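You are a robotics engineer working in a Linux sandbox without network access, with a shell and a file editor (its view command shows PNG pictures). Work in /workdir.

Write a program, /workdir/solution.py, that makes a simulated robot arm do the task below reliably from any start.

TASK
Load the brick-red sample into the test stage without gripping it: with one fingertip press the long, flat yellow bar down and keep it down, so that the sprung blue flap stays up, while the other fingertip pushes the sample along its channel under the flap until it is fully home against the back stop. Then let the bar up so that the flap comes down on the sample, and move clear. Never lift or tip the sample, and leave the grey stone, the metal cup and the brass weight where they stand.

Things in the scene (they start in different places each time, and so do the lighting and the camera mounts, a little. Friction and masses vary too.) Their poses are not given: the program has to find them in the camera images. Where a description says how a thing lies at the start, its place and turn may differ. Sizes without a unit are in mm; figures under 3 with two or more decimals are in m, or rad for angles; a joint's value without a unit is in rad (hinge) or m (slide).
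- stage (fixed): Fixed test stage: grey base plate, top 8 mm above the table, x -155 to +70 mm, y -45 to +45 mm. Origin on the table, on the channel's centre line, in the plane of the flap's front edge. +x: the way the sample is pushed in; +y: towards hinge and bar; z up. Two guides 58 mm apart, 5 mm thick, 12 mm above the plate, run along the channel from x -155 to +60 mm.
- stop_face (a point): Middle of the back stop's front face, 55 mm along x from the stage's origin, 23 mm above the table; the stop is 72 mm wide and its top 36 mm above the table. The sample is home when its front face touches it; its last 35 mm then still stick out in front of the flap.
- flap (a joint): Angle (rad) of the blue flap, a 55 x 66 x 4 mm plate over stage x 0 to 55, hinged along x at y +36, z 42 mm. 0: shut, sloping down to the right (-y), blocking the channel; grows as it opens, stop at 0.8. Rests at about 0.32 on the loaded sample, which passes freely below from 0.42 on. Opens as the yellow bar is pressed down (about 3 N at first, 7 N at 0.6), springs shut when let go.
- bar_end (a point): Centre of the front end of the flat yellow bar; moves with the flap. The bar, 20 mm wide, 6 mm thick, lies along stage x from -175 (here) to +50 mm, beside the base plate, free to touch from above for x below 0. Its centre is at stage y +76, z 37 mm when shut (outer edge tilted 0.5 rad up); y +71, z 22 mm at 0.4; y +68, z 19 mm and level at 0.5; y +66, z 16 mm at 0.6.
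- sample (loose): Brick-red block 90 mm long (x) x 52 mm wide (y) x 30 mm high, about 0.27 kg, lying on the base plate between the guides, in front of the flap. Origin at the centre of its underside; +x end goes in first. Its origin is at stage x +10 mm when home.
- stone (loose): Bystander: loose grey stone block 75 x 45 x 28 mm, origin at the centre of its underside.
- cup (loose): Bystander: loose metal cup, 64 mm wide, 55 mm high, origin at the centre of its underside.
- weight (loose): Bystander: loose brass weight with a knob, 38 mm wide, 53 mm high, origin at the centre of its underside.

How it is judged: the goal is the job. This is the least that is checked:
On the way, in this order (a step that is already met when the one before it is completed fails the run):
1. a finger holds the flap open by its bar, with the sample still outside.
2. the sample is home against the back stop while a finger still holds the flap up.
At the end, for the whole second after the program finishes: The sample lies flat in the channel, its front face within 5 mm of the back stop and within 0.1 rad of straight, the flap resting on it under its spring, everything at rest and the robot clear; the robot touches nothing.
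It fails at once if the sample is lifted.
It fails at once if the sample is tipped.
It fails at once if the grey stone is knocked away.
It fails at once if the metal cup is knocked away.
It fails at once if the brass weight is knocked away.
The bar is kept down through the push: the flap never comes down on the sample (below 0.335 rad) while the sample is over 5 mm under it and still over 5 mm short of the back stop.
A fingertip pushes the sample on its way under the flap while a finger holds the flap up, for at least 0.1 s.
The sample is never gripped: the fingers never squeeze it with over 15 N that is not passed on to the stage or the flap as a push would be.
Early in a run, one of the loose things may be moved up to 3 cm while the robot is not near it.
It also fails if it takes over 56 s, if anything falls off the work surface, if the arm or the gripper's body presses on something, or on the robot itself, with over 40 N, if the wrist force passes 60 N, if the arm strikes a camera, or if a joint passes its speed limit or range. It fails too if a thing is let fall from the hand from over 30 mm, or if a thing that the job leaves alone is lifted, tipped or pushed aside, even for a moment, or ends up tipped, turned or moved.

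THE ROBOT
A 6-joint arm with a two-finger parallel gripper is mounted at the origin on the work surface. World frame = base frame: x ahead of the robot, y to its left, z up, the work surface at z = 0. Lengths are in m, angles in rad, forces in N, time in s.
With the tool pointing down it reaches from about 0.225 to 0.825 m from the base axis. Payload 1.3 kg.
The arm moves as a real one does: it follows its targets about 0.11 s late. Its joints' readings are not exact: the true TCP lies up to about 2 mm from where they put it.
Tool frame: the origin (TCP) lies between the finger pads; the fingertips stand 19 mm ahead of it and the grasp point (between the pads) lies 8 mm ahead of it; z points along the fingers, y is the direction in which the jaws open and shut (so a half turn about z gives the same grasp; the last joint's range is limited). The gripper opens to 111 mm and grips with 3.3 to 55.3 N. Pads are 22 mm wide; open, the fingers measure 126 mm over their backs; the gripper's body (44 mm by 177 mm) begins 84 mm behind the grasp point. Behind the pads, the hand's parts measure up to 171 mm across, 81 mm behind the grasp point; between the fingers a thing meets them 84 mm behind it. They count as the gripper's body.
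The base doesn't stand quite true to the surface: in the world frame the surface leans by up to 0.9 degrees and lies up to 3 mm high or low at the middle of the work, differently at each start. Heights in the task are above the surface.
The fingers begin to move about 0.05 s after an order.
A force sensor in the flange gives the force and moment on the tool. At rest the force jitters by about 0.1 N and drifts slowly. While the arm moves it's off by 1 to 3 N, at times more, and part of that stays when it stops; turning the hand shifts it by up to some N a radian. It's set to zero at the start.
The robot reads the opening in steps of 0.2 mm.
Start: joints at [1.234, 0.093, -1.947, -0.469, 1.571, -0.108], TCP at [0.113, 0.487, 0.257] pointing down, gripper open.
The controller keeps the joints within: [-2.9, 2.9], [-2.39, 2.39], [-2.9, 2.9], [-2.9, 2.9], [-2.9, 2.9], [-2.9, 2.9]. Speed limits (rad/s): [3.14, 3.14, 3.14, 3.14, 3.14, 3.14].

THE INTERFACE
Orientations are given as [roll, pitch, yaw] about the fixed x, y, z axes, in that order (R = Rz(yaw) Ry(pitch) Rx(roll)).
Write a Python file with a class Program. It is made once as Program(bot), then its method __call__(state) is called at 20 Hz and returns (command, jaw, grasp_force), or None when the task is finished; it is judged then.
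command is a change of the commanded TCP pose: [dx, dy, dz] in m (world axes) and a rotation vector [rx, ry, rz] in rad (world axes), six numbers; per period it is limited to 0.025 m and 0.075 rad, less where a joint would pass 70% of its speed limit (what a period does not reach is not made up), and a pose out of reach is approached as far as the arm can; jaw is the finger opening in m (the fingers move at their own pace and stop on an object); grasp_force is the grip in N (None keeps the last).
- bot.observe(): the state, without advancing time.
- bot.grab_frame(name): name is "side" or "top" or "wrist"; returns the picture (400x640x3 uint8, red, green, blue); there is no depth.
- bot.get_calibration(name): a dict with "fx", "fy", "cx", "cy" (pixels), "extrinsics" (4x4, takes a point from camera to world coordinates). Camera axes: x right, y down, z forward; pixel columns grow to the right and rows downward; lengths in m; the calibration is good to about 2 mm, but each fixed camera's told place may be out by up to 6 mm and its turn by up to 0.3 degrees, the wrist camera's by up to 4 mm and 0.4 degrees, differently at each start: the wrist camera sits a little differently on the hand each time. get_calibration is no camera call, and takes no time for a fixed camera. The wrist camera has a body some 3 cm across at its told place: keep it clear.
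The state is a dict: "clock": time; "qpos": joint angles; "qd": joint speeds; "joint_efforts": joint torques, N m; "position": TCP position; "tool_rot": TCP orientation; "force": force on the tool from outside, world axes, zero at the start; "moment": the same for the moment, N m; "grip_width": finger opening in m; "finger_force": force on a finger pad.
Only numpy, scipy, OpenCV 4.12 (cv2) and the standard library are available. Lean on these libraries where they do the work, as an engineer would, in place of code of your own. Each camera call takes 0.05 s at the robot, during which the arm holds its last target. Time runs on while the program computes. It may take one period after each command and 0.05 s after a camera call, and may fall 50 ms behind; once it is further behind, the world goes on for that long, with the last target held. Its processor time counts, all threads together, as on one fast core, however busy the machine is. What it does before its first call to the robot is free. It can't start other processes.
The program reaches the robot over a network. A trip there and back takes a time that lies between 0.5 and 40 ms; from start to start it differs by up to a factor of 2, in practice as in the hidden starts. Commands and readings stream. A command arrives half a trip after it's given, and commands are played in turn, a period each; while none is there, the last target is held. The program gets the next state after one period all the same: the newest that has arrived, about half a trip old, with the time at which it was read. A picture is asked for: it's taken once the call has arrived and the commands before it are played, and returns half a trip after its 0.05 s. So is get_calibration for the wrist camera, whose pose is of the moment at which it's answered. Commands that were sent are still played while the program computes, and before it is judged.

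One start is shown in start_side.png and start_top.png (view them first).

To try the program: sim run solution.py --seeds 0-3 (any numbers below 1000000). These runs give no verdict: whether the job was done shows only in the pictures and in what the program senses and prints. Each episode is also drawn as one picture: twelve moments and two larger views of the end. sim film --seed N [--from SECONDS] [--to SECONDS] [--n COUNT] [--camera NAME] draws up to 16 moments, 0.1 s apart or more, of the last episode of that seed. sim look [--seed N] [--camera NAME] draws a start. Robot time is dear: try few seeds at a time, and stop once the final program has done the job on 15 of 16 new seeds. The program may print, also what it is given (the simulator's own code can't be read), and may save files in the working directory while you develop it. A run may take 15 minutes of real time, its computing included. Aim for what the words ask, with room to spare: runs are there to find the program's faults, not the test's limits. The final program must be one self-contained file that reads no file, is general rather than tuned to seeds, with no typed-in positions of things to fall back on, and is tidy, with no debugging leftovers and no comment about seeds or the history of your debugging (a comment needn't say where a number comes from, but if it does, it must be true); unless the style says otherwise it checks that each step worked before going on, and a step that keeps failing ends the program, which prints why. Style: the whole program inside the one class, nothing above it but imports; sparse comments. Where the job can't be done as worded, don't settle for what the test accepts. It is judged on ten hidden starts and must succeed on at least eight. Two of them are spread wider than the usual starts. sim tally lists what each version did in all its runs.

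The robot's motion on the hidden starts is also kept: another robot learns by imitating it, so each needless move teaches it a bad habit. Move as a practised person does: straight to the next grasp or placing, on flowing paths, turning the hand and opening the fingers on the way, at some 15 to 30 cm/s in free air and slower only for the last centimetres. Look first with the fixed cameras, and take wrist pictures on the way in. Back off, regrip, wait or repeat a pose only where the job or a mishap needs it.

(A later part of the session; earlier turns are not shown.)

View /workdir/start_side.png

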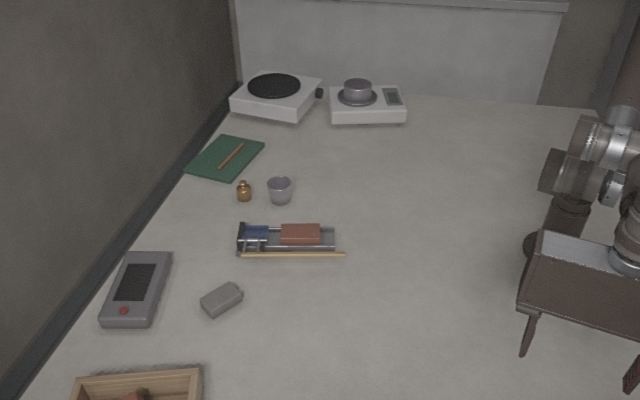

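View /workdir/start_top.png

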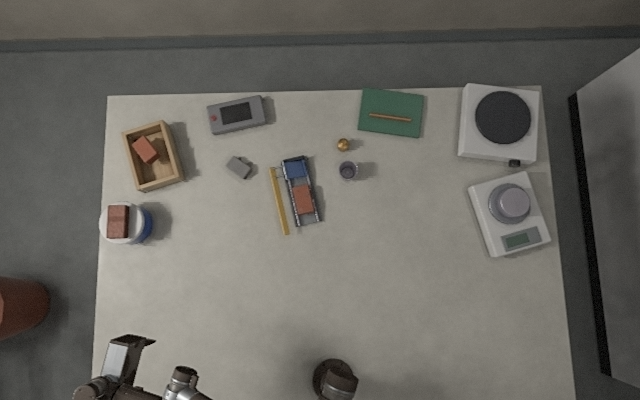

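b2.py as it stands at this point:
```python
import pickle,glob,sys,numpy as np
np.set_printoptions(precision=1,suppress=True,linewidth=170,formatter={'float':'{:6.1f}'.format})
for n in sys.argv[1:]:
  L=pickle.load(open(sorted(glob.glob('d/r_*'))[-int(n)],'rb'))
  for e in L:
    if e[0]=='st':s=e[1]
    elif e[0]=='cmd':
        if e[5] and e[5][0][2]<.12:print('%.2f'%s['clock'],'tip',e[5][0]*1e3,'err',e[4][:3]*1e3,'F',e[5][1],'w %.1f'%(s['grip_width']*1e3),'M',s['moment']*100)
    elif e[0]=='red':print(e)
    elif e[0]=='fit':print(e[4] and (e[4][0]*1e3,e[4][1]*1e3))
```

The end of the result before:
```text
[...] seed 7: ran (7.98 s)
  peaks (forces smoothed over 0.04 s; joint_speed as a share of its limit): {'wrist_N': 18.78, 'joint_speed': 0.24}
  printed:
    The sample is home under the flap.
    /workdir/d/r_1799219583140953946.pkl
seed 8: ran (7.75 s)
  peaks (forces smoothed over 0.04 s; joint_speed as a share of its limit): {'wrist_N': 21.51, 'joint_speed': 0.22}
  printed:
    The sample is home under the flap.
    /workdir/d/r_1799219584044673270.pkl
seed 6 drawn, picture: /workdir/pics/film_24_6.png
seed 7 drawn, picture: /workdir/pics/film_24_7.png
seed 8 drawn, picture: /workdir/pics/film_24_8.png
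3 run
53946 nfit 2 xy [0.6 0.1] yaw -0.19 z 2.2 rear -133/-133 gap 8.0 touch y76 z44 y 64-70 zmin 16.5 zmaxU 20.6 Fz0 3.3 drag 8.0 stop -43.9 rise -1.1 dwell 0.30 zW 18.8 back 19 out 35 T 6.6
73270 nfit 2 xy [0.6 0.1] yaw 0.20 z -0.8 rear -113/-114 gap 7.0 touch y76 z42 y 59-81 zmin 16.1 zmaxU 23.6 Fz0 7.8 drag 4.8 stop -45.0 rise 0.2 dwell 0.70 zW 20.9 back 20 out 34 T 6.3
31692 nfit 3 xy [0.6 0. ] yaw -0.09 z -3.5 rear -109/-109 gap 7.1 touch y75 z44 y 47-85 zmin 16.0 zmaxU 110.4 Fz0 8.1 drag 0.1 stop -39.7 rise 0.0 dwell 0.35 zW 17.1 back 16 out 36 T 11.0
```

```bash
cd /workdir; python3 b2.py 2 | cut -c1-125;python3 b2.py 1 | cut -c1-125; python3 -c "
import pickle,glob,cv2,numpy as np
L=pickle.load(open(sorted(glob.glob('d/r_*'))[-1],'rb'))
I=[e[2][...,::-1] for e in L if e[0]=='img']
cv2.imwrite('z.png',np.vstack([np.hstack(I[2:4]),np.hstack(I[4:6])]))"
```

View /workdir/z.png

```text
('red', (np.float64(-0.12399999999999994), np.float64(-0.01999999999999985)))
(array([ 593.6,  138.9,   -0.1,  207.1]), array([ -68.4,   -0.4,    0.0,   -5.6]))
('red', (np.float64(-0.11399999999999993), np.float64(-0.023999999999999855)))
(array([ 593.3,  142.5,   -0.8,  200.3]), array([ -69.4,   -0.7,    0.0,   -4.0]))
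2.50 tip [-128.8   64.8  110.1] err [  -3.9    3.0   -3.6] F [   0.0    0.0    0.0] w 111.1 M [  -0.4    1.9   -7.5]
2.64 tip [-129.9   64.4  105.2] err [  -3.0    3.6   -4.0] F [   0.0    0.0    0.0] w 111.1 M [  -4.7    6.0   -7.1]
2.69 tip [-128.9   64.7  103.9] err [  -3.9    3.2   -4.4] F [   0.0    0.0    0.0] w 110.7 M [  -3.9    4.5   -6.8]
2.74 tip [-127.3   65.7  101.9] err [  -5.2    2.1   -4.1] F [   0.0    0.0    0.0] w 106.7 M [   0.3   -2.6   -6.7]
2.79 tip [-128.2   67.0   96.3] err [  -4.1    1.3   -1.0] F [   0.0    0.0    0.0] w 100.0 M [  -3.2    2.1   -7.1]
2.84 tip [-129.5   68.5   90.3] err [  -2.9    0.8    0.1] F [   0.0    0.0    0.0] w 92.5 M [  -2.5    4.5   -6.8]
2.89 tip [-130.0   69.9   84.8] err [  -2.4    0.4    0.6] F [   0.0    0.0    0.0] w 84.6 M [  -2.6    2.8   -7.8]
2.94 tip [-130.5   71.2   79.5] err [  -1.7    0.0    1.0] F [   0.0    0.0    0.0] w 76.8 M [  -1.8    2.9   -6.9]
2.99 tip [-131.1   72.3   74.3] err [  -1.1   -0.2    1.3] F [   0.0    0.0    0.0] w 68.9 M [  -1.7    2.6   -7.8]
3.04 tip [-131.5   73.1   69.3] err [  -0.8   -0.4    1.3] F [   0.0    0.0    0.0] w 64.0 M [  -2.3    0.6   -6.9]
3.09 tip [-131.8   73.8   64.5] err [  -0.5   -0.5    1.2] F [   0.0    0.0    0.0] w 62.4 M [  -1.1    3.0   -7.4]
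3.14 tip [-132.0   74.3   59.6] err [  -0.3   -0.6    1.0] F [   0.0    0.0    0.0] w 61.8 M [  -0.4    2.1   -9.2]
3.19 tip [-132.2   74.6   54.8] err [  -0.1   -0.6    0.8] F [   0.1    0.1   -0.6] w 61.6 M [  -1.3    1.1   -7.8]
3.24 tip [-132.5   74.7   50.4] err [   0.2   -0.6    0.5] F [   0.6   -0.6   -1.0] w 61.6 M [  -4.0    1.1   -6.5]
3.29 tip [-132.8   74.9   46.8] err [   0.5   -0.7    0.3] F [   0.1   -0.5   -0.9] w 61.6 M [  -2.9    1.7   -7.2]
3.34 tip [-132.7   75.5   44.0] err [   0.6   -1.3    0.6] F [   0.8   -0.7   -0.3] w 61.4 M [  -0.5    2.8   -8.0]
3.39 tip [-132.4   75.7   41.7] err [   0.4   -1.9    0.4] F [  -0.3   -1.3    2.1] w 61.4 M [  -4.7   14.3   -7.3]
3.44 tip [-132.3   75.6   39.3] err [   0.4   -2.2    0.3] F [  -0.9   -0.9    2.7] w 61.4 M [ -14.6   18.6   -4.8]
3.49 tip [-132.3   75.3   36.7] err [   0.5   -2.3    0.5] F [  -0.6   -1.8    2.5] w 61.4 M [ -17.2   16.7   -5.5]
3.54 tip [-132.4   74.9   34.3] err [   0.5   -2.5    0.5] F [  -0.8   -2.3    2.6] w 61.4 M [ -33.0   16.4   -3.2]
3.59 tip [-132.4   74.3   31.9] err [   0.6   -2.6    0.5] F [  -0.8   -3.5    4.1] w 61.4 M [ -44.8   15.6   -3.3]
3.64 tip [-132.4   73.7   29.6] err [   0.6   -2.6    0.4] F [  -1.2   -3.9    4.9] w 61.4 M [ -63.1   19.3   -2.6]
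3.69 tip [-132.5   72.8   27.2] err [   0.6   -2.5    0.3] F [  -0.9   -4.6    5.4] w 61.4 M [ -68.8   22.2   -1.1]
3.74 tip [-132.6   71.8   24.9] err [   0.7   -2.3    0.3] F [  -1.5   -5.1    6.8] w 61.4 M [ -73.5   33.0    1.7]
3.79 tip [-132.6   70.6   22.8] err [   0.6   -2.1    0.1] F [  -1.6   -5.0    7.5] w 61.4 M [ -74.1   39.4    3.3]
3.84 tip [-132.6   69.8   21.4] err [   0.6   -2.1   -0.4] F [  -2.5   -5.2    8.1] w 61.4 M [ -74.3   55.3    7.3]
3.89 tip [-132.6   69.2   20.4] err [   0.8   -1.8   -0.1] F [  -2.8   -5.0    9.0] w 61.4 M [ -74.4   55.1    6.2]
3.94 tip [-132.6   68.6   19.5] err [   2.1   -0.9    0.8] F [  -4.4   -5.3    9.7] w 61.4 M [ -83.6   89.9    9.9]
3.99 tip [-132.3   67.8   18.1] err [   4.3    0.3    2.2] F [  -7.6   -6.4   10.5] w 61.4 M [-109.1  134.8   18.3]
4.04 tip [-129.6   69.3   17.1] err [   5.8   -0.7    3.2] F [  -7.0   -3.0    8.9] w 61.4 M [ -63.4  131.9   20.9]
4.09 tip [-125.1   71.6   16.6] err [   6.9   -2.7    3.7] F [ -10.6   -0.4   12.1] w 61.4 M [ -46.0  214.9   11.9]
4.14 tip [-119.9   73.1   16.1] err [   7.9   -4.0    4.2] F [  -7.0   -1.6    6.4] w 61.4 M [ -26.4  132.7    9.3]
4.19 tip [-113.3   75.6   16.4] err [   7.8   -6.4    3.9] F [  -5.9   -1.8    5.4] w 61.4 M [ -23.4  113.6    7.3]
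4.24 tip [-106.8   76.8   16.6] err [   7.5   -7.7    3.7] F [  -5.7   -1.7    4.2] w 61.4 M [ -15.9  110.3    8.9]
4.29 tip [-100.0   78.8   16.9] err [   7.2   -9.7    3.4] F [  -4.1   -0.8    3.1] w 61.6 M [   5.8   96.8    3.8]
4.34 tip [ -93.3   80.7   17.4] err [   6.9  -11.6    2.9] F [  -4.7    2.1    2.6] w 61.6 M [  21.1  105.0   11.1]
4.39 tip [ -86.7   80.4   17.5] err [   6.2  -11.4    2.8] F [  -5.0    2.8    3.4] w 61.6 M [  44.1  116.4    4.6]
4.44 tip [ -80.4   80.5   17.6] err [   5.9  -11.6    2.7] F [  -5.0    2.0    2.6] w 61.6 M [  46.5  113.7    7.0]
4.49 tip [ -74.0   80.4   17.6] err [   5.5  -11.5    2.7] F [  -5.2    2.7    2.0] w 61.6 M [  66.6  119.7    4.8]
4.54 tip [ -67.5   78.5   18.1] err [   4.6   -9.9    2.2] F [  -3.8    2.8    1.9] w 61.6 M [  47.0   95.1    4.8]
4.59 tip [ -60.6   75.4   19.5] err [   2.3   -7.3    0.8] F [  -2.8    1.7    4.1] w 61.6 M [  36.2   76.7    2.6]
4.64 tip [ -55.1   72.5   20.7] err [   0.0   -4.9   -0.5] F [  -2.5    2.0    3.5] w 61.6 M [  48.8   80.1    2.4]
4.69 tip [ -51.2   69.5   21.8] err [  -1.9   -2.3   -1.5] F [  -2.1    2.8    3.2] w 61.6 M [  61.0   72.3   -0.7]
4.74 tip [ -48.1   65.9   22.9] err [  -4.8    0.7   -2.6] F [  -1.6    2.7    2.5] w 61.6 M [  62.7   67.4   -3.5]
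4.79 tip [ -45.8   62.8   23.6] err [  -6.6    3.4   -3.3] F [  -2.2    2.9    3.2] w 61.6 M [  67.6   69.9   -4.4]
4.84 tip [ -45.2   61.6   23.6] err [  -6.5    4.6   -3.3] F [  -4.4    4.7    4.9] w 61.6 M [  85.5  119.0   -6.8]
4.89 tip [ -45.1   60.9   23.0] err [  -5.8    5.4   -2.7] F [  -6.0    4.1    6.3] w 61.6 M [  72.9  148.2   -7.7]
4.94 tip [ -45.0   60.6   22.6] err [  -4.9    5.9   -2.3] F [  -7.6    4.5    7.8] w 61.4 M [  67.6  175.5   -7.3]
4.99 tip [ -45.0   60.2   22.3] err [  -4.1    6.4   -2.0] F [  -9.2    4.2    9.2] w 61.4 M [  56.0  201.2   -7.6]
5.04 tip [ -45.0   59.8   21.8] err [  -3.2    7.0   -1.5] F [ -10.1    3.8   10.4] w 61.4 M [  48.6  222.7   -7.8]
5.09 tip [ -45.0   59.5   21.5] err [  -2.3    7.4   -1.2] F [ -12.3    3.7   12.8] w 61.4 M [  32.9  263.1   -8.1]
5.14 tip [ -45.0   59.3   21.2] err [  -1.4    7.8   -0.9] F [ -14.7    3.1   15.1] w 61.4 M [  15.3  308.5  -10.5]
5.19 tip [ -45.0   59.2   21.1] err [  -0.5    8.1   -0.8] F [ -14.9    2.5   15.9] w 61.4 M [   4.6  312.8  -10.6]
5.24 tip [ -45.1   59.0   21.0] err [  -1.7    8.0   -1.3] F [  -5.2    2.3    9.4] w 61.4 M [  48.5  125.8   -6.4]
5.29 tip [ -45.3   58.7   20.9] err [ -10.3    6.6   -3.8] F [   0.8    2.2    5.4] w 61.4 M [  68.2   11.5   -7.9]
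5.34 tip [ -45.5   58.9   21.2] err [ -11.3    6.2   -4.6] F [   1.7    2.2    6.5] w 61.6 M [  73.1  -11.7  -11.4]
5.39 tip [ -45.7   58.9   21.2] err [ -12.5    6.0   -5.2] F [   4.2    2.4    4.7] w 61.6 M [  90.9  -64.9  -20.7]
5.44 tip [ -45.9   58.8   21.3] err [ -13.5    5.8   -5.8] F [   5.5    2.1    5.6] w 61.6 M [  91.5  -88.2  -25.4]
5.49 tip [ -46.1   58.8   21.4] err [ -14.7    5.6   -6.4] F [   5.8    2.5    5.5] w 61.6 M [  92.9  -89.7  -24.1]
5.54 tip [ -46.6   58.6   21.4] err [ -15.6    5.6   -6.9] F [   5.6    2.1    5.1] w 61.6 M [  86.6  -94.4  -26.7]
5.59 tip [ -47.0   58.5   21.5] err [ -16.5    5.5   -7.4] F [   6.5    1.9    5.4] w 61.6 M [  84.4 -104.7  -26.7]
5.64 tip [ -48.2   58.3   21.6] err [ -16.6    5.8   -7.4] F [   5.6    1.6    5.0] w 61.6 M [  80.8  -90.3  -25.9]
5.69 tip [ -50.6   58.2   22.5] err [ -14.5    6.7   -5.3] F [   5.9    1.6    4.5] w 61.6 M [  73.9  -91.3  -26.8]
5.74 tip [ -52.8   58.3   24.0] err [ -12.5    7.7   -2.9] F [   3.0    1.6    3.4] w 61.6 M [  67.7  -43.8  -16.1]
5.79 tip [ -55.4   57.5   26.1] err [ -10.4    9.4   -1.0] F [   3.2    2.9    1.4] w 61.6 M [  29.7   -6.0   -8.2]
5.84 tip [ -60.2   53.2   26.5] err [  -6.8   14.7    2.6] F [  -0.3   -1.5   -2.0] w 61.4 M [ -17.3    5.1   -6.2]
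5.89 tip [ -61.9   54.8   29.7] err [  -5.0   14.2    3.5] F [  -0.5   -0.3   -1.9] w 61.4 M [  -3.8    7.3   -8.4]
5.94 tip [ -61.7   54.5   36.5] err [  -5.3   14.5    2.3] F [   1.0   -0.7    0.2] w 61.4 M [  -1.2   -5.6   -8.4]
5.99 tip [ -63.5   52.9   42.6] err [  -3.9   16.3    3.0] F [   0.5   -1.4   -1.3] w 61.4 M [  -2.0    0.6   -5.6]
6.04 tip [ -65.4   52.8   49.0] err [  -2.1   16.8    4.5] F [  -1.0   -1.0   -1.9] w 61.4 M [  -1.7    4.5   -7.2]
6.09 tip [ -65.4   53.5   57.6] err [  -2.0   16.1    4.9] F [  -0.6   -1.1   -0.7] w 61.4 M [  -1.9    1.9   -7.0]
6.14 tip [ -64.5   54.7   66.8] err [  -2.6   14.9    4.8] F [   0.1   -0.8   -0.4] w 61.4 M [   1.5    1.1   -7.3]
6.19 tip [ -64.1   54.7   74.8] err [  -2.9   14.8    4.6] F [   0.2    0.1    0.2] w 61.4 M [  -1.1   -0.0   -7.9]
6.24 tip [ -64.1   55.1   81.4] err [  -2.9   14.4    4.6] F [  -0.0    0.2    0.3] w 61.4 M [   2.7    2.6   -6.9]
6.29 tip [ -64.1   55.1   86.6] err [  -2.9   14.4    4.7] F [   0.2   -0.3   -0.3] w 61.4 M [  -0.0    2.2   -8.5]
('red', (np.float64(-0.033999999999999864), np.float64(1.6653345369377348e-16)))
6.34 tip [ -62.6   56.5   96.7] err [  -2.9   14.4    4.7] F [   0.3   -0.6    0.1] w 61.4 M [  -2.5    1.2   -7.9]
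('red', (np.float64(-0.11699999999999994), np.float64(-0.012999999999999845)))
(array([ 621.1,   25.1,   -0.1,  -82.9]), array([ -63.7,   -0.1,    0.0,   -6.8]))
('red', (np.float64(-0.11099999999999993), np.float64(-0.01999999999999985)))
(array([ 619.9,   25.8,    0.7,  -91.5]), array([ -64.5,   -0.3,    0.0,   -3.9]))
2.77 tip [-124.5   70.8  108.5] err [  -1.2    0.6   -4.6] F [   0.0    0.0    0.0] w 111.1 M [ -19.0   -3.2   16.2]
2.91 tip [-124.8   70.8  105.2] err [  -0.9    0.6   -5.5] F [   0.0    0.0    0.0] w 111.1 M [ -18.9   -1.9   17.6]
2.96 tip [-123.4   71.4  104.1] err [  -2.3    0.2   -6.5] F [   0.0    0.0    0.0] w 109.9 M [ -17.3   -5.2   16.8]
3.01 tip [-122.5   72.0  100.7] err [  -3.2   -0.2   -5.0] F [   0.0    0.0    0.0] w 104.6 M [ -15.7  -10.0   17.1]
3.06 tip [-123.8   72.4   94.4] err [  -2.1   -0.6   -1.2] F [   0.0    0.0    0.0] w 97.6 M [ -16.9   -3.9   18.3]
3.11 tip [-125.0   73.0   88.1] err [  -1.2   -0.9    0.2] F [   0.0    0.0    0.0] w 89.9 M [ -18.9   -2.9   18.4]
3.16 tip [-125.5   73.5   82.5] err [  -1.0   -0.9    0.8] F [   0.0    0.0    0.0] w 82.0 M [ -20.1   -5.2   20.1]
3.21 tip [-126.1   73.9   77.1] err [  -0.7   -0.9    1.2] F [   0.0    0.0    0.0] w 74.1 M [ -16.9   -4.9   17.2]
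3.26 tip [-126.6   74.2   71.9] err [  -0.5   -0.8    1.4] F [   0.0    0.0    0.0] w 66.7 M [ -15.9   -3.3   18.6]
3.31 tip [-126.9   74.4   67.0] err [  -0.4   -0.7    1.3] F [   0.0    0.0    0.0] w 63.2 M [ -18.3   -4.9   18.9]
3.36 tip [-127.1   74.6   62.1] err [  -0.3   -0.7    1.2] F [   0.0    0.0    0.0] w 62.2 M [ -18.0   -5.2   17.7]
3.41 tip [-127.2   74.6   57.3] err [  -0.2   -0.6    1.0] F [   0.0    0.0    0.0] w 61.8 M [ -17.9   -3.7   18.6]
3.46 tip [-127.6   74.6   52.8] err [   0.0   -0.5    0.6] F [   0.3   -0.6   -0.2] w 61.6 M [ -18.0   -4.8   17.0]
3.51 tip [-127.8   74.8   49.2] err [   0.3   -0.6   -0.1] F [   0.8   -0.7   -1.0] w 61.6 M [ -19.2   -5.6   19.0]
3.56 tip [-127.8   75.2   46.4] err [   0.2   -1.1   -0.1] F [   0.4   -1.3   -0.8] w 61.6 M [ -18.0   -5.9   16.7]
3.61 tip [-127.6   75.5   44.1] err [  -0.1   -1.5   -0.3] F [  -0.6   -1.5    2.0] w 61.4 M [ -19.7    5.5   19.5]
3.66 tip [-127.5   75.4   41.7] err [  -0.1   -1.7   -0.4] F [  -1.2   -1.5    2.5] w 61.4 M [ -20.4   16.2   19.3]
3.71 tip [-127.5   75.1   39.0] err [  -0.1   -1.9   -0.2] F [  -0.8   -1.2    2.2] w 61.4 M [ -19.4   13.3   18.9]
3.76 tip [-127.6   74.7   36.5] err [  -0.1   -2.0   -0.1] F [  -0.6   -1.8    3.0] w 61.4 M [ -19.3   16.1   21.9]
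3.81 tip [-127.7   74.1   33.9] err [   0.0   -2.0    0.0] F [  -0.7   -2.2    3.4] w 61.4 M [ -27.3   18.4   23.1]
3.86 tip [-127.7   73.4   31.5] err [   0.1   -2.0    0.1] F [  -0.7   -2.6    3.5] w 61.4 M [ -44.3   19.8   21.4]
3.91 tip [-127.8   72.6   29.1] err [   0.1   -1.9    0.0] F [  -1.3   -3.1    4.7] w 61.4 M [ -54.0   31.9   24.4]
3.96 tip [-127.8   71.6   26.7] err [   0.2   -1.7    0.1] F [  -0.8   -3.8    5.4] w 61.4 M [ -63.5   36.4   25.6]
4.01 tip [-127.9   70.4   24.4] err [   0.3   -1.4    0.0] F [  -2.0   -4.3    6.6] w 61.4 M [ -64.8   50.5   27.5]
4.06 tip [-127.9   69.4   22.7] err [   0.3   -1.3   -0.4] F [  -2.4   -4.6    7.9] w 61.4 M [ -64.8   56.5   29.8]
4.11 tip [-127.9   68.8   21.7] err [   0.3   -1.4   -1.0] F [  -3.3   -5.0    8.7] w 61.4 M [ -64.7   78.8   33.3]
4.16 tip [-127.9   68.3   20.8] err [   0.6   -1.0   -0.5] F [  -3.1   -4.8    9.2] w 61.4 M [ -66.6   79.2   33.1]
4.21 tip [-127.8   67.5   19.7] err [   1.9   -0.4    0.6] F [  -6.8   -5.7   11.4] w 61.4 M [ -73.2  148.2   44.5]
4.26 tip [-126.4   68.0   18.4] err [   3.2   -0.9    1.9] F [  -6.8   -4.7    9.4] w 61.4 M [ -50.8  134.1   37.0]
4.31 tip [-123.1   70.0   17.6] err [   3.7   -2.8    2.7] F [  -6.3   -2.2    7.6] w 61.4 M [ -18.3  120.4   39.2]
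4.36 tip [-118.6   72.5   17.2] err [   4.1   -5.2    3.1] F [  -5.4   -1.5    6.3] w 61.4 M [ -18.0  115.3   31.5]
4.41 tip [-113.0   74.9   17.1] err [   4.3   -7.6    3.2] F [  -5.4   -1.1    4.9] w 61.4 M [  -0.6  101.4   33.9]
4.46 tip [-107.1   77.5   17.1] err [   4.2  -10.1    3.2] F [  -4.1   -0.4    3.1] w 61.4 M [   9.2   80.3   26.9]
4.51 tip [-101.2   80.9   17.4] err [   4.0  -13.4    2.9] F [  -3.3    1.9    2.3] w 61.6 M [  49.1   41.4   17.6]
4.56 tip [ -95.5   82.4   17.2] err [   4.1  -14.8    3.1] F [  -4.6    3.6    1.1] w 61.6 M [  85.2   70.9   21.4]
4.61 tip [ -90.1   82.9   16.7] err [   4.6  -15.3    3.7] F [  -5.7    4.4    1.3] w 61.6 M [  93.8   94.9   25.5]
4.66 tip [ -84.5   83.0   16.3] err [   5.0  -15.5    4.0] F [  -6.9    4.8    1.5] w 61.6 M [ 109.7  112.5   28.0]
4.71 tip [ -78.8   83.2   16.1] err [   5.3  -15.7    4.2] F [  -7.1    5.8    1.0] w 61.6 M [ 120.1  116.8   28.9]
4.76 tip [ -73.2   83.2   16.0] err [   5.6  -15.7    4.3] F [  -6.7    6.3    0.6] w 61.6 M [ 132.3  122.7   31.7]
4.81 tip [ -68.5   83.3   16.1] err [   6.1  -15.8    4.2] F [  -6.7    7.4   -0.4] w 61.6 M [ 147.4  126.0   34.4]
4.86 tip [ -64.9   83.2   16.1] err [   6.6  -15.7    4.2] F [  -7.5    7.9   -0.7] w 61.6 M [ 161.1  135.6   36.1]
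4.91 tip [ -62.7   83.2   16.1] err [   7.0  -15.7    4.2] F [  -8.4    8.8   -1.0] w 61.6 M [ 169.9  149.6   37.9]
4.96 tip [ -61.1   83.1   16.2] err [   6.5  -15.6    4.2] F [  -9.4    9.3   -1.0] w 61.6 M [ 182.8  162.7   40.1]
5.01 tip [ -59.7   83.1   16.2] err [   6.1  -15.5    4.1] F [ -10.0    9.9   -1.1] w 61.6 M [ 196.9  174.9   38.8]
5.06 tip [ -58.3   83.0   16.2] err [   5.7  -15.3    4.1] F [ -10.5   10.6   -1.1] w 61.6 M [ 208.1  181.1   42.2]
5.11 tip [ -57.0   82.9   16.3] err [   5.4  -15.2    4.1] F [ -10.7   11.0   -2.2] w 61.6 M [ 221.4  190.5   43.8]
5.16 tip [ -55.6   82.8   16.3] err [   5.1  -15.1    4.0] F [ -11.5   11.9   -2.3] w 61.6 M [ 235.3  198.3   46.9]
5.21 tip [ -54.4   82.7   16.4] err [   4.8  -14.9    4.0] F [ -12.1   12.5   -2.7] w 61.6 M [ 246.8  207.2   46.2]
5.26 tip [ -54.1   82.8   16.6] err [   5.5  -15.0    3.7] F [  -7.4   14.0   -4.3] w 61.6 M [ 267.6  136.5   41.3]
5.31 tip [ -54.8   83.1   17.4] err [   3.7  -15.1    2.3] F [   3.2   16.2   -7.3] w 61.6 M [ 282.2 -102.2   -4.8]
5.36 tip [ -54.8   83.9   19.1] err [ -11.0  -14.5   -2.0] F [   6.8   18.0   -5.9] w 61.6 M [ 311.6 -152.8   -4.0]
5.41 tip [ -54.9   84.4   20.1] err [ -12.2  -14.8   -3.5] F [   9.1   18.8   -5.6] w 61.6 M [ 323.1 -204.7  -10.9]
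5.46 tip [ -55.0   84.6   20.7] err [ -13.5  -14.9   -4.6] F [  11.2   19.4   -5.6] w 61.8 M [ 338.4 -244.5  -16.2]
5.51 tip [ -55.1   84.9   21.4] err [ -14.7  -15.0   -5.8] F [  12.5   19.8   -5.3] w 61.8 M [ 340.5 -269.1  -21.3]
5.56 tip [ -55.1   85.1   22.0] err [ -16.0  -15.1   -6.9] F [  12.6   19.7   -5.4] w 61.8 M [ 354.1 -269.7  -17.0]
5.61 tip [ -55.2   85.2   22.3] err [ -17.2  -15.1   -7.7] F [  13.7   20.8   -7.1] w 61.8 M [ 347.2 -294.6  -21.1]
5.66 tip [ -55.4   85.2   22.4] err [ -18.4  -14.9   -8.3] F [  14.9   21.1   -8.7] w 61.8 M [ 356.9 -308.4  -21.9]
5.71 tip [ -55.4   85.2   22.5] err [ -19.8  -14.8   -8.8] F [  15.5   21.5  -10.0] w 61.8 M [ 347.1 -326.7  -27.8]
5.76 tip [ -55.8   85.2   22.6] err [ -20.7  -14.7   -9.4] F [  14.6   21.6   -7.9] w 61.8 M [ 359.0 -332.5  -26.2]
5.81 tip [ -56.4   85.1   22.9] err [ -21.4  -14.6  -10.3] F [  15.2   20.9   -7.1] w 61.8 M [ 352.4 -333.9  -27.1]
5.86 tip [ -57.1   85.0   23.1] err [ -22.2  -14.4  -11.0] F [  16.2   21.5   -7.5] w 61.8 M [ 363.2 -349.2  -30.3]
5.91 tip [ -57.6   85.0   23.4] err [ -23.0  -14.3  -11.7] F [  16.5   21.4   -6.5] w 61.8 M [ 357.8 -351.2  -28.9]
5.96 tip [ -58.4   84.9   23.7] err [ -23.5  -14.1  -12.5] F [  16.7   21.8   -7.2] w 61.8 M [ 366.3 -353.9  -30.1]
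6.01 tip [ -59.7   84.8   24.5] err [ -23.0  -14.0  -13.0] F [  15.1   21.6   -8.6] w 61.8 M [ 358.2 -325.4  -24.9]
6.06 tip [ -61.9   84.6   25.8] err [ -21.0  -13.5  -11.4] F [  14.4   21.7   -8.6] w 61.8 M [ 358.7 -313.3  -21.8]
6.11 tip [ -64.3   84.2   27.5] err [ -18.7  -12.8   -9.1] F [  13.1   21.5   -9.5] w 61.8 M [ 352.5 -293.2  -23.7]
6.16 tip [ -68.2   75.3   28.8] err [ -14.1   -4.3   -6.5] F [   1.4   12.1    1.0] w 61.6 M [ 102.6  -28.5   21.0]
6.21 tip [ -69.8   58.8   29.8] err [ -11.1   11.9   -3.5] F [   0.3   -0.4   -0.4] w 61.6 M [ -17.3   -8.9   18.3]
6.26 tip [ -70.1   46.6   33.7] err [  -9.7   23.9   -3.2] F [  -0.0  -10.6   -0.3] w 61.6 M [-126.1    5.0   16.9]
6.31 tip [ -71.2   55.4   39.9] err [  -9.4   15.6   -4.0] F [   1.2    2.3   -0.4] w 61.4 M [  20.9  -17.1   18.3]
6.36 tip [ -73.4   55.3   46.5] err [  -7.3   15.2   -3.8] F [  -0.1   -1.8   -0.7] w 61.4 M [ -39.3   -1.4   18.9]
6.41 tip [ -74.8   59.5   53.8] err [  -6.3   11.3   -3.1] F [  -0.3    3.7   -1.4] w 61.4 M [  19.5   -3.0   18.4]
6.46 tip [ -73.8   53.6   63.0] err [  -6.8   16.8   -3.2] F [   0.1   -2.2   -1.1] w 61.4 M [ -28.5   -3.5   19.2]
6.51 tip [ -72.6   54.3   72.2] err [  -8.0   16.5   -3.0] F [   0.1    1.5   -0.8] w 61.4 M [   1.4   -6.6   17.5]
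6.56 tip [ -71.7   50.0   80.1] err [  -8.4   20.7   -2.8] F [  -0.0   -1.6   -0.2] w 61.4 M [ -18.7   -7.0   17.9]
6.61 tip [ -71.6   49.7   86.6] err [  -8.5   20.9   -2.3] F [   0.4   -1.8   -0.6] w 61.4 M [ -17.7   -5.0   17.8]
6.66 tip [ -71.8   50.9   91.8] err [  -8.4   19.7   -1.8] F [  -0.4   -0.9   -0.4] w 61.4 M [ -15.4   -3.5   16.2]
('red', (np.float64(-0.04199999999999987), np.float64(0.0020000000000001683)))
6.71 tip [ -70.9   55.3  101.7] err [  -9.7   15.6   -3.1] F [   0.4   -0.3    0.4] w 61.4 M [ -18.1   -3.2   19.6]
6.83 tip [ -70.2   55.6  104.0] err [ -10.3   15.3   -4.2] F [   0.6   -0.5   -0.1] w 61.4 M [ -16.8   -6.3   18.1]
6.88 tip [ -69.8   55.1  105.1] err [ -10.4   15.8   -5.1] F [   0.3   -1.2   -0.3] w 62.6 M [ -18.0   -3.1   19.6]
6.93 tip [ -69.1   53.1  105.6] err [ -10.4   17.9   -5.6] F [   0.3   -0.8    0.2] w 67.9 M [ -16.6   -3.6   18.4]
6.98 tip [ -68.0   52.1  106.3] err [ -10.4   18.9   -6.3] F [  -0.0   -1.0   -0.9] w 74.9 M [ -18.1   -0.3   19.6]
7.03 tip [ -65.4   52.5  108.4] err [ -10.2   18.9   -8.4] F [  -1.1   -0.7   -0.4] w 82.6 M [ -17.7    3.7   15.1]
7.08 tip [ -61.1   53.8  110.4] err [ -10.6   18.2  -10.4] F [  -0.1   -0.9    0.7] w 90.5 M [ -16.8   -5.2   17.4]
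7.13 tip [ -58.1   55.2  110.1] err [  -8.8   17.4  -10.1] F [   0.5   -0.8    0.6] w 98.4 M [ -17.8   -5.8   17.4]
7.18 tip [ -56.6   56.4  108.4] err [  -6.3   16.4   -8.4] F [   1.0   -1.1   -0.2] w 105.8 M [ -18.5   -5.0   17.8]
7.23 tip [ -56.2   57.8  106.3] err [  -4.0   15.3   -6.3] F [   0.5   -1.0   -0.3] w 109.3 M [ -18.5   -5.8   18.7]
7.28 tip [ -56.9   59.3  104.1] err [  -2.0   13.8   -4.1] F [   0.6   -1.3   -0.0] w 110.3 M [ -19.9   -3.0   19.5]
7.33 tip [ -57.5   61.1  102.4] err [  -1.1   12.0   -2.4] F [   0.4   -0.7   -0.0] w 110.7 M [ -17.7   -3.4   17.5]
7.38 tip [ -58.0   63.1  101.4] err [  -0.9    9.9   -1.4] F [   0.6   -1.0   -0.0] w 110.9 M [ -19.1   -5.1   19.1]
7.43 tip [ -58.5   65.2  100.4] err [  -0.6    7.9   -0.4] F [   0.7   -0.5   -0.1] w 110.9 M [ -16.2   -3.7   17.1]
('red', (np.float64(-0.04299999999999987), np.float64(0.0010000000000001674)))
(array([ 614.8,   27.9,   -3.5,  -89.2]), array([   6.3,   -2.8,    0.0,  -50.4]))
7.48 tip [ -54.4   68.5  103.1] err [   0.2    2.9    1.2] F [   0.2   -1.5   -0.5] w 110.9 M [ -19.5   -2.9   18.8]
7.62 tip [ -54.8   70.2  102.8] err [   0.4    1.3    1.4] F [   0.3   -1.2   -0.7] w 111.1 M [ -16.5   -3.4   17.7]
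7.67 tip [ -55.1   71.6  102.6] err [   0.5   -0.2    1.2] F [   0.7   -0.7   -0.1] w 109.9 M [ -18.4   -2.7   18.7]
7.72 tip [ -55.5   73.2  101.7] err [   0.8   -1.8    1.7] F [   0.4   -0.7    0.7] w 104.6 M [ -17.9   -2.6   19.4]
7.77 tip [ -55.6   73.3   99.6] err [   0.8   -1.8    3.0] F [   0.3   -0.9    0.2] w 97.6 M [ -18.7   -5.1   17.5]
7.82 tip [ -54.4   71.9   97.2] err [  -0.3   -0.3    2.6] F [   0.3   -0.9   -0.2] w 89.9 M [ -17.2   -4.3   18.8]
7.87 tip [ -52.9   71.1   94.4] err [  -1.8    0.8    1.4] F [   0.5   -1.0    1.2] w 82.0 M [ -19.7   -6.2   16.4]
7.92 tip [ -53.2   71.4   89.9] err [  -1.8    0.9    0.9] F [   0.4   -1.1    0.1] w 74.1 M [ -17.4   -6.2   18.5]
7.97 tip [ -54.4   71.8   84.5] err [  -1.0    0.8    1.3] F [   0.2   -1.2   -0.1] w 66.7 M [ -17.4   -3.2   16.5]
8.02 tip [ -55.2   72.2   79.3] err [  -0.5    0.7    1.6] F [   0.6   -0.7   -0.7] w 63.2 M [ -18.6   -4.7   19.6]
8.07 tip [ -55.9   72.5   74.4] err [  -0.1    0.8    1.5] F [   0.0   -1.3   -0.8] w 62.2 M [ -18.6   -3.2   16.8]
8.12 tip [ -56.4   72.5   69.3] err [   0.3    1.0    1.5] F [  -0.1   -1.0   -0.2] w 61.8 M [ -19.3   -4.0   16.0]
8.17 tip [ -56.9   72.6   64.4] err [   0.6    1.1    1.5] F [   0.5   -0.7   -0.1] w 61.6 M [ -19.1   -4.7   18.6]
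8.22 tip [ -57.2   73.0   59.6] err [   0.8    0.9    1.3] F [   0.0    0.0    0.0] w 61.6 M [ -17.9   -4.5   17.3]
8.27 tip [ -57.5   73.3   54.8] err [   0.9    0.8    1.1] F [   0.2    0.2   -0.6] w 61.6 M [ -16.2   -5.2   18.9]
8.32 tip [ -57.9   73.4   50.5] err [   1.2    0.6    0.6] F [   0.0    0.0   -0.2] w 61.4 M [ -16.6   -2.6   17.8]
8.37 tip [ -57.9   73.6   47.4] err [   1.2    0.5   -0.2] F [  -0.5   -0.3   -0.0] w 61.4 M [ -17.7   -2.2   17.8]
8.42 tip [ -57.4   73.6   45.2] err [   0.8    0.3   -0.4] F [  -0.1    0.5    0.1] w 61.4 M [ -17.0   -4.9   16.8]
8.47 tip [ -57.2   73.6   42.9] err [   0.5    0.1   -0.6] F [  -0.3    0.1   -0.1] w 61.4 M [ -19.3   -4.8   16.9]
8.52 tip [ -57.1   73.7   40.5] err [   0.4   -0.4   -0.7] F [  -0.1    0.4    0.4] w 61.4 M [ -18.7   -3.0   17.6]
8.57 tip [ -57.2   73.7   37.9] err [   0.4   -0.8   -0.6] F [  -0.1    0.6    0.3] w 61.4 M [ -17.5   -4.6   15.2]
8.62 tip [ -57.1   73.7   35.6] err [   0.3   -1.4   -0.6] F [  -1.4    0.4    3.5] w 61.4 M [ -19.6   22.1   17.4]
8.67 tip [ -56.3   73.3   34.3] err [  -0.4   -1.7   -1.7] F [  -3.1   -0.8    5.4] w 61.4 M [ -19.0   72.9   25.8]
8.72 tip [ -56.5   72.3   31.7] err [  -0.3   -1.4   -1.5] F [  -2.3   -1.0    5.4] w 61.4 M [ -20.1   48.2   29.0]
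8.77 tip [ -56.6   71.1   29.1] err [  -0.1   -1.0   -1.3] F [  -3.2   -1.0    5.7] w 61.4 M [ -16.5   62.4   29.2]
8.82 tip [ -56.7   69.7   26.5] err [   0.0   -0.5   -1.1] F [  -4.2   -1.5    6.8] w 61.4 M [ -19.3   81.6   30.5]
8.87 tip [ -56.7   68.1   24.1] err [   0.1    0.1   -0.9] F [  -4.5   -1.9    7.9] w 61.4 M [ -19.9   94.5   35.2]
8.92 tip [ -56.8   66.6   22.1] err [   0.2    0.6   -1.2] F [  -5.3   -1.7    8.3] w 61.4 M [ -16.4  104.8   37.8]
8.97 tip [ -56.8   65.6   20.8] err [   0.2    0.9   -1.4] F [  -6.2   -1.5    9.2] w 61.4 M [ -14.8  134.4   43.1]
9.02 tip [ -56.9   64.8   19.6] err [   0.5    1.5   -0.7] F [  -6.8   -0.9   11.1] w 61.4 M [ -10.0  145.3   43.2]
9.07 tip [ -56.9   63.4   18.2] err [   2.1    2.8    0.7] F [  -7.2   -1.6   10.0] w 61.4 M [  -3.3  150.2   45.4]
9.12 tip [ -56.4   63.6   18.0] err [   3.7    2.5    0.9] F [  -7.8   -1.2    8.8] w 61.4 M [   8.1  137.7   36.8]
9.17 tip [ -54.9   64.6   17.9] err [   3.0    1.5    1.1] F [  -7.1   -2.0   10.7] w 61.4 M [ -11.9  134.3   40.9]
9.22 tip [ -53.6   65.7   18.0] err [   2.7    0.4    0.9] F [  -6.2   -2.2    9.1] w 61.4 M [  -7.6  127.9   40.0]
9.27 tip [ -52.4   66.5   17.9] err [   2.4   -0.4    1.0] F [  -6.1   -2.3    8.6] w 61.4 M [ -12.3  123.9   41.7]
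9.32 tip [ -51.2   67.3   17.9] err [   2.1   -1.2    1.0] F [  -5.8   -1.8    8.6] w 61.4 M [  -4.1  120.2   38.2]
9.37 tip [ -50.0   68.2   17.9] err [   1.9   -2.1    1.1] F [  -5.4   -1.4    7.9] w 61.4 M [  -7.6  116.0   38.4]
9.42 tip [ -48.8   68.8   17.8] err [   1.7   -2.6    1.2] F [  -5.4   -0.4    6.7] w 61.4 M [  15.5  114.0   38.3]
9.47 tip [ -48.1   68.7   17.4] err [   1.9   -2.6    1.6] F [  -6.7   -0.7    7.3] w 61.4 M [   8.8  127.8   36.2]
9.52 tip [ -47.1   69.1   17.4] err [   1.8   -3.0    1.6] F [  -6.5   -0.1    7.0] w 61.4 M [  18.0  124.0   35.0]
9.57 tip [ -46.0   69.4   17.4] err [   1.7   -3.2    1.6] F [  -6.0    0.8    6.7] w 61.4 M [  23.1  119.1   36.0]
9.62 tip [ -44.9   69.6   17.4] err [   1.6   -3.4    1.6] F [  -6.0    0.9    6.5] w 61.6 M [  29.0  116.1   34.5]
9.67 tip [ -43.8   69.6   17.4] err [   1.5   -3.5    1.6] F [  -5.6    0.9    5.7] w 61.6 M [  31.7  112.8   31.8]
9.72 tip [ -42.8   69.7   17.3] err [   1.5   -3.5    1.6] F [  -5.9    1.0    4.9] w 61.6 M [  34.0  110.2   32.3]
9.77 tip [ -41.7   69.6   17.4] err [   1.4   -3.5    1.6] F [  -5.9    1.0    4.8] w 61.6 M [  35.9  107.3   33.2]
9.82 tip [ -40.9   69.6   17.3] err [   1.6   -3.5    1.6] F [  -8.0    1.3    6.2] w 61.6 M [  36.3  151.3   22.9]
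9.87 tip [ -40.6   69.5   17.3] err [   2.3   -3.4    1.7] F [ -10.7    1.4    8.0] w 61.6 M [  30.9  193.1   15.5]
9.92 tip [ -39.9   69.4   17.2] err [   2.6   -3.4    1.7] F [ -12.6    1.8   10.1] w 61.6 M [  32.7  231.6    2.6]
9.97 tip [ -39.7   69.2   17.1] err [   3.4   -3.3    1.8] F [ -15.0    1.3   11.2] w 61.6 M [  24.7  275.7   -5.7]
10.02 tip [ -39.7   69.1   17.1] err [   4.4   -3.3    1.8] F [  -9.8    2.1    7.8] w 61.6 M [  34.6  202.3   -2.0]
10.07 tip [ -39.8   69.1   17.1] err [   2.7   -3.1    1.2] F [   1.3    3.3    4.0] w 61.6 M [  51.9  -43.3    6.2]
10.12 tip [ -40.5   69.0   17.4] err [  -8.6   -2.0   -1.7] F [   3.8    3.5    4.6] w 61.6 M [  56.5  -90.5    1.9]
10.17 tip [ -42.0   67.8   17.1] err [  -8.3   -0.9   -1.9] F [   4.4    3.2    4.8] w 61.6 M [  51.5  -98.0    3.7]
10.22 tip [ -43.3   67.3   17.2] err [  -8.4   -0.3   -2.5] F [   5.2    3.1    5.3] w 61.6 M [  56.2 -106.9    2.0]
10.27 tip [ -44.6   66.9   17.4] err [  -8.5    0.0   -3.2] F [   5.0    3.3    4.3] w 61.6 M [  50.3 -104.3    3.3]
10.32 tip [ -46.1   66.7   18.1] err [  -8.1    0.2   -3.8] F [   3.3    2.8    3.2] w 61.6 M [  53.7  -82.0    5.1]
10.37 tip [ -47.5   67.0   20.2] err [  -6.8    0.3   -2.9] F [   1.8    3.8    2.4] w 61.6 M [  63.9  -58.6    9.5]
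10.42 tip [ -48.8   66.5   23.1] err [  -5.4    1.2   -1.8] F [   0.3    3.7    2.6] w 61.6 M [  64.8  -32.4   14.2]
10.47 tip [ -49.6   65.1   26.6] err [  -4.5    3.0   -1.4] F [   0.5    3.4    2.6] w 61.6 M [  52.3  -20.4   13.5]
10.52 tip [ -50.3   64.0   30.7] err [  -3.7    4.6   -1.5] F [   0.8    2.6    2.3] w 61.6 M [  36.8  -18.7   15.4]
10.57 tip [ -51.3   62.5   35.1] err [  -2.6    6.3   -1.7] F [   1.0    2.1    1.0] w 61.6 M [  11.0  -13.1   17.6]
10.62 tip [ -53.6   58.1   39.0] err [  -0.0   10.3   -0.1] F [  -0.2   -0.8   -1.1] w 61.4 M [ -17.3    0.3   19.1]
10.67 tip [ -55.0   57.1   44.8] err [   1.4   11.1    0.8] F [  -0.4   -1.0   -1.6] w 61.4 M [ -16.0   -2.4   17.3]
10.72 tip [ -55.3   58.4   52.8] err [   1.6   10.0    0.9] F [   0.7   -0.1   -1.6] w 61.4 M [  -3.4   -4.1   18.7]
10.77 tip [ -54.6   56.7   61.9] err [   1.0   11.6    0.8] F [  -0.6   -1.1   -1.0] w 61.4 M [ -15.1   -5.5   19.2]
10.82 tip [ -54.0   56.4   70.6] err [   0.5   11.9    1.2] F [   0.5   -0.6   -0.2] w 61.4 M [ -16.1   -7.7   18.6]
10.87 tip [ -53.8   57.5   78.0] err [   0.3   11.0    1.5] F [   0.1   -0.3    0.2] w 61.4 M [ -15.5   -5.4   16.4]
10.92 tip [ -53.9   58.2   84.1] err [   0.3   10.3    2.0] F [  -0.2   -0.2    0.5] w 61.4 M [ -17.7   -6.0   18.3]
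10.97 tip [ -53.8   58.2   89.0] err [   0.2   10.3    2.4] F [  -0.4   -0.7   -0.1] w 61.4 M [ -16.0   -3.0   17.3]
('red', (np.float64(-0.02999999999999986), np.float64(0.006000000000000172)))
11.02 tip [ -51.4   60.5   98.4] err [   0.2   10.3    2.4] F [  -0.3   -0.0    0.3] w 61.4 M [ -10.0   -2.4   17.5]
```

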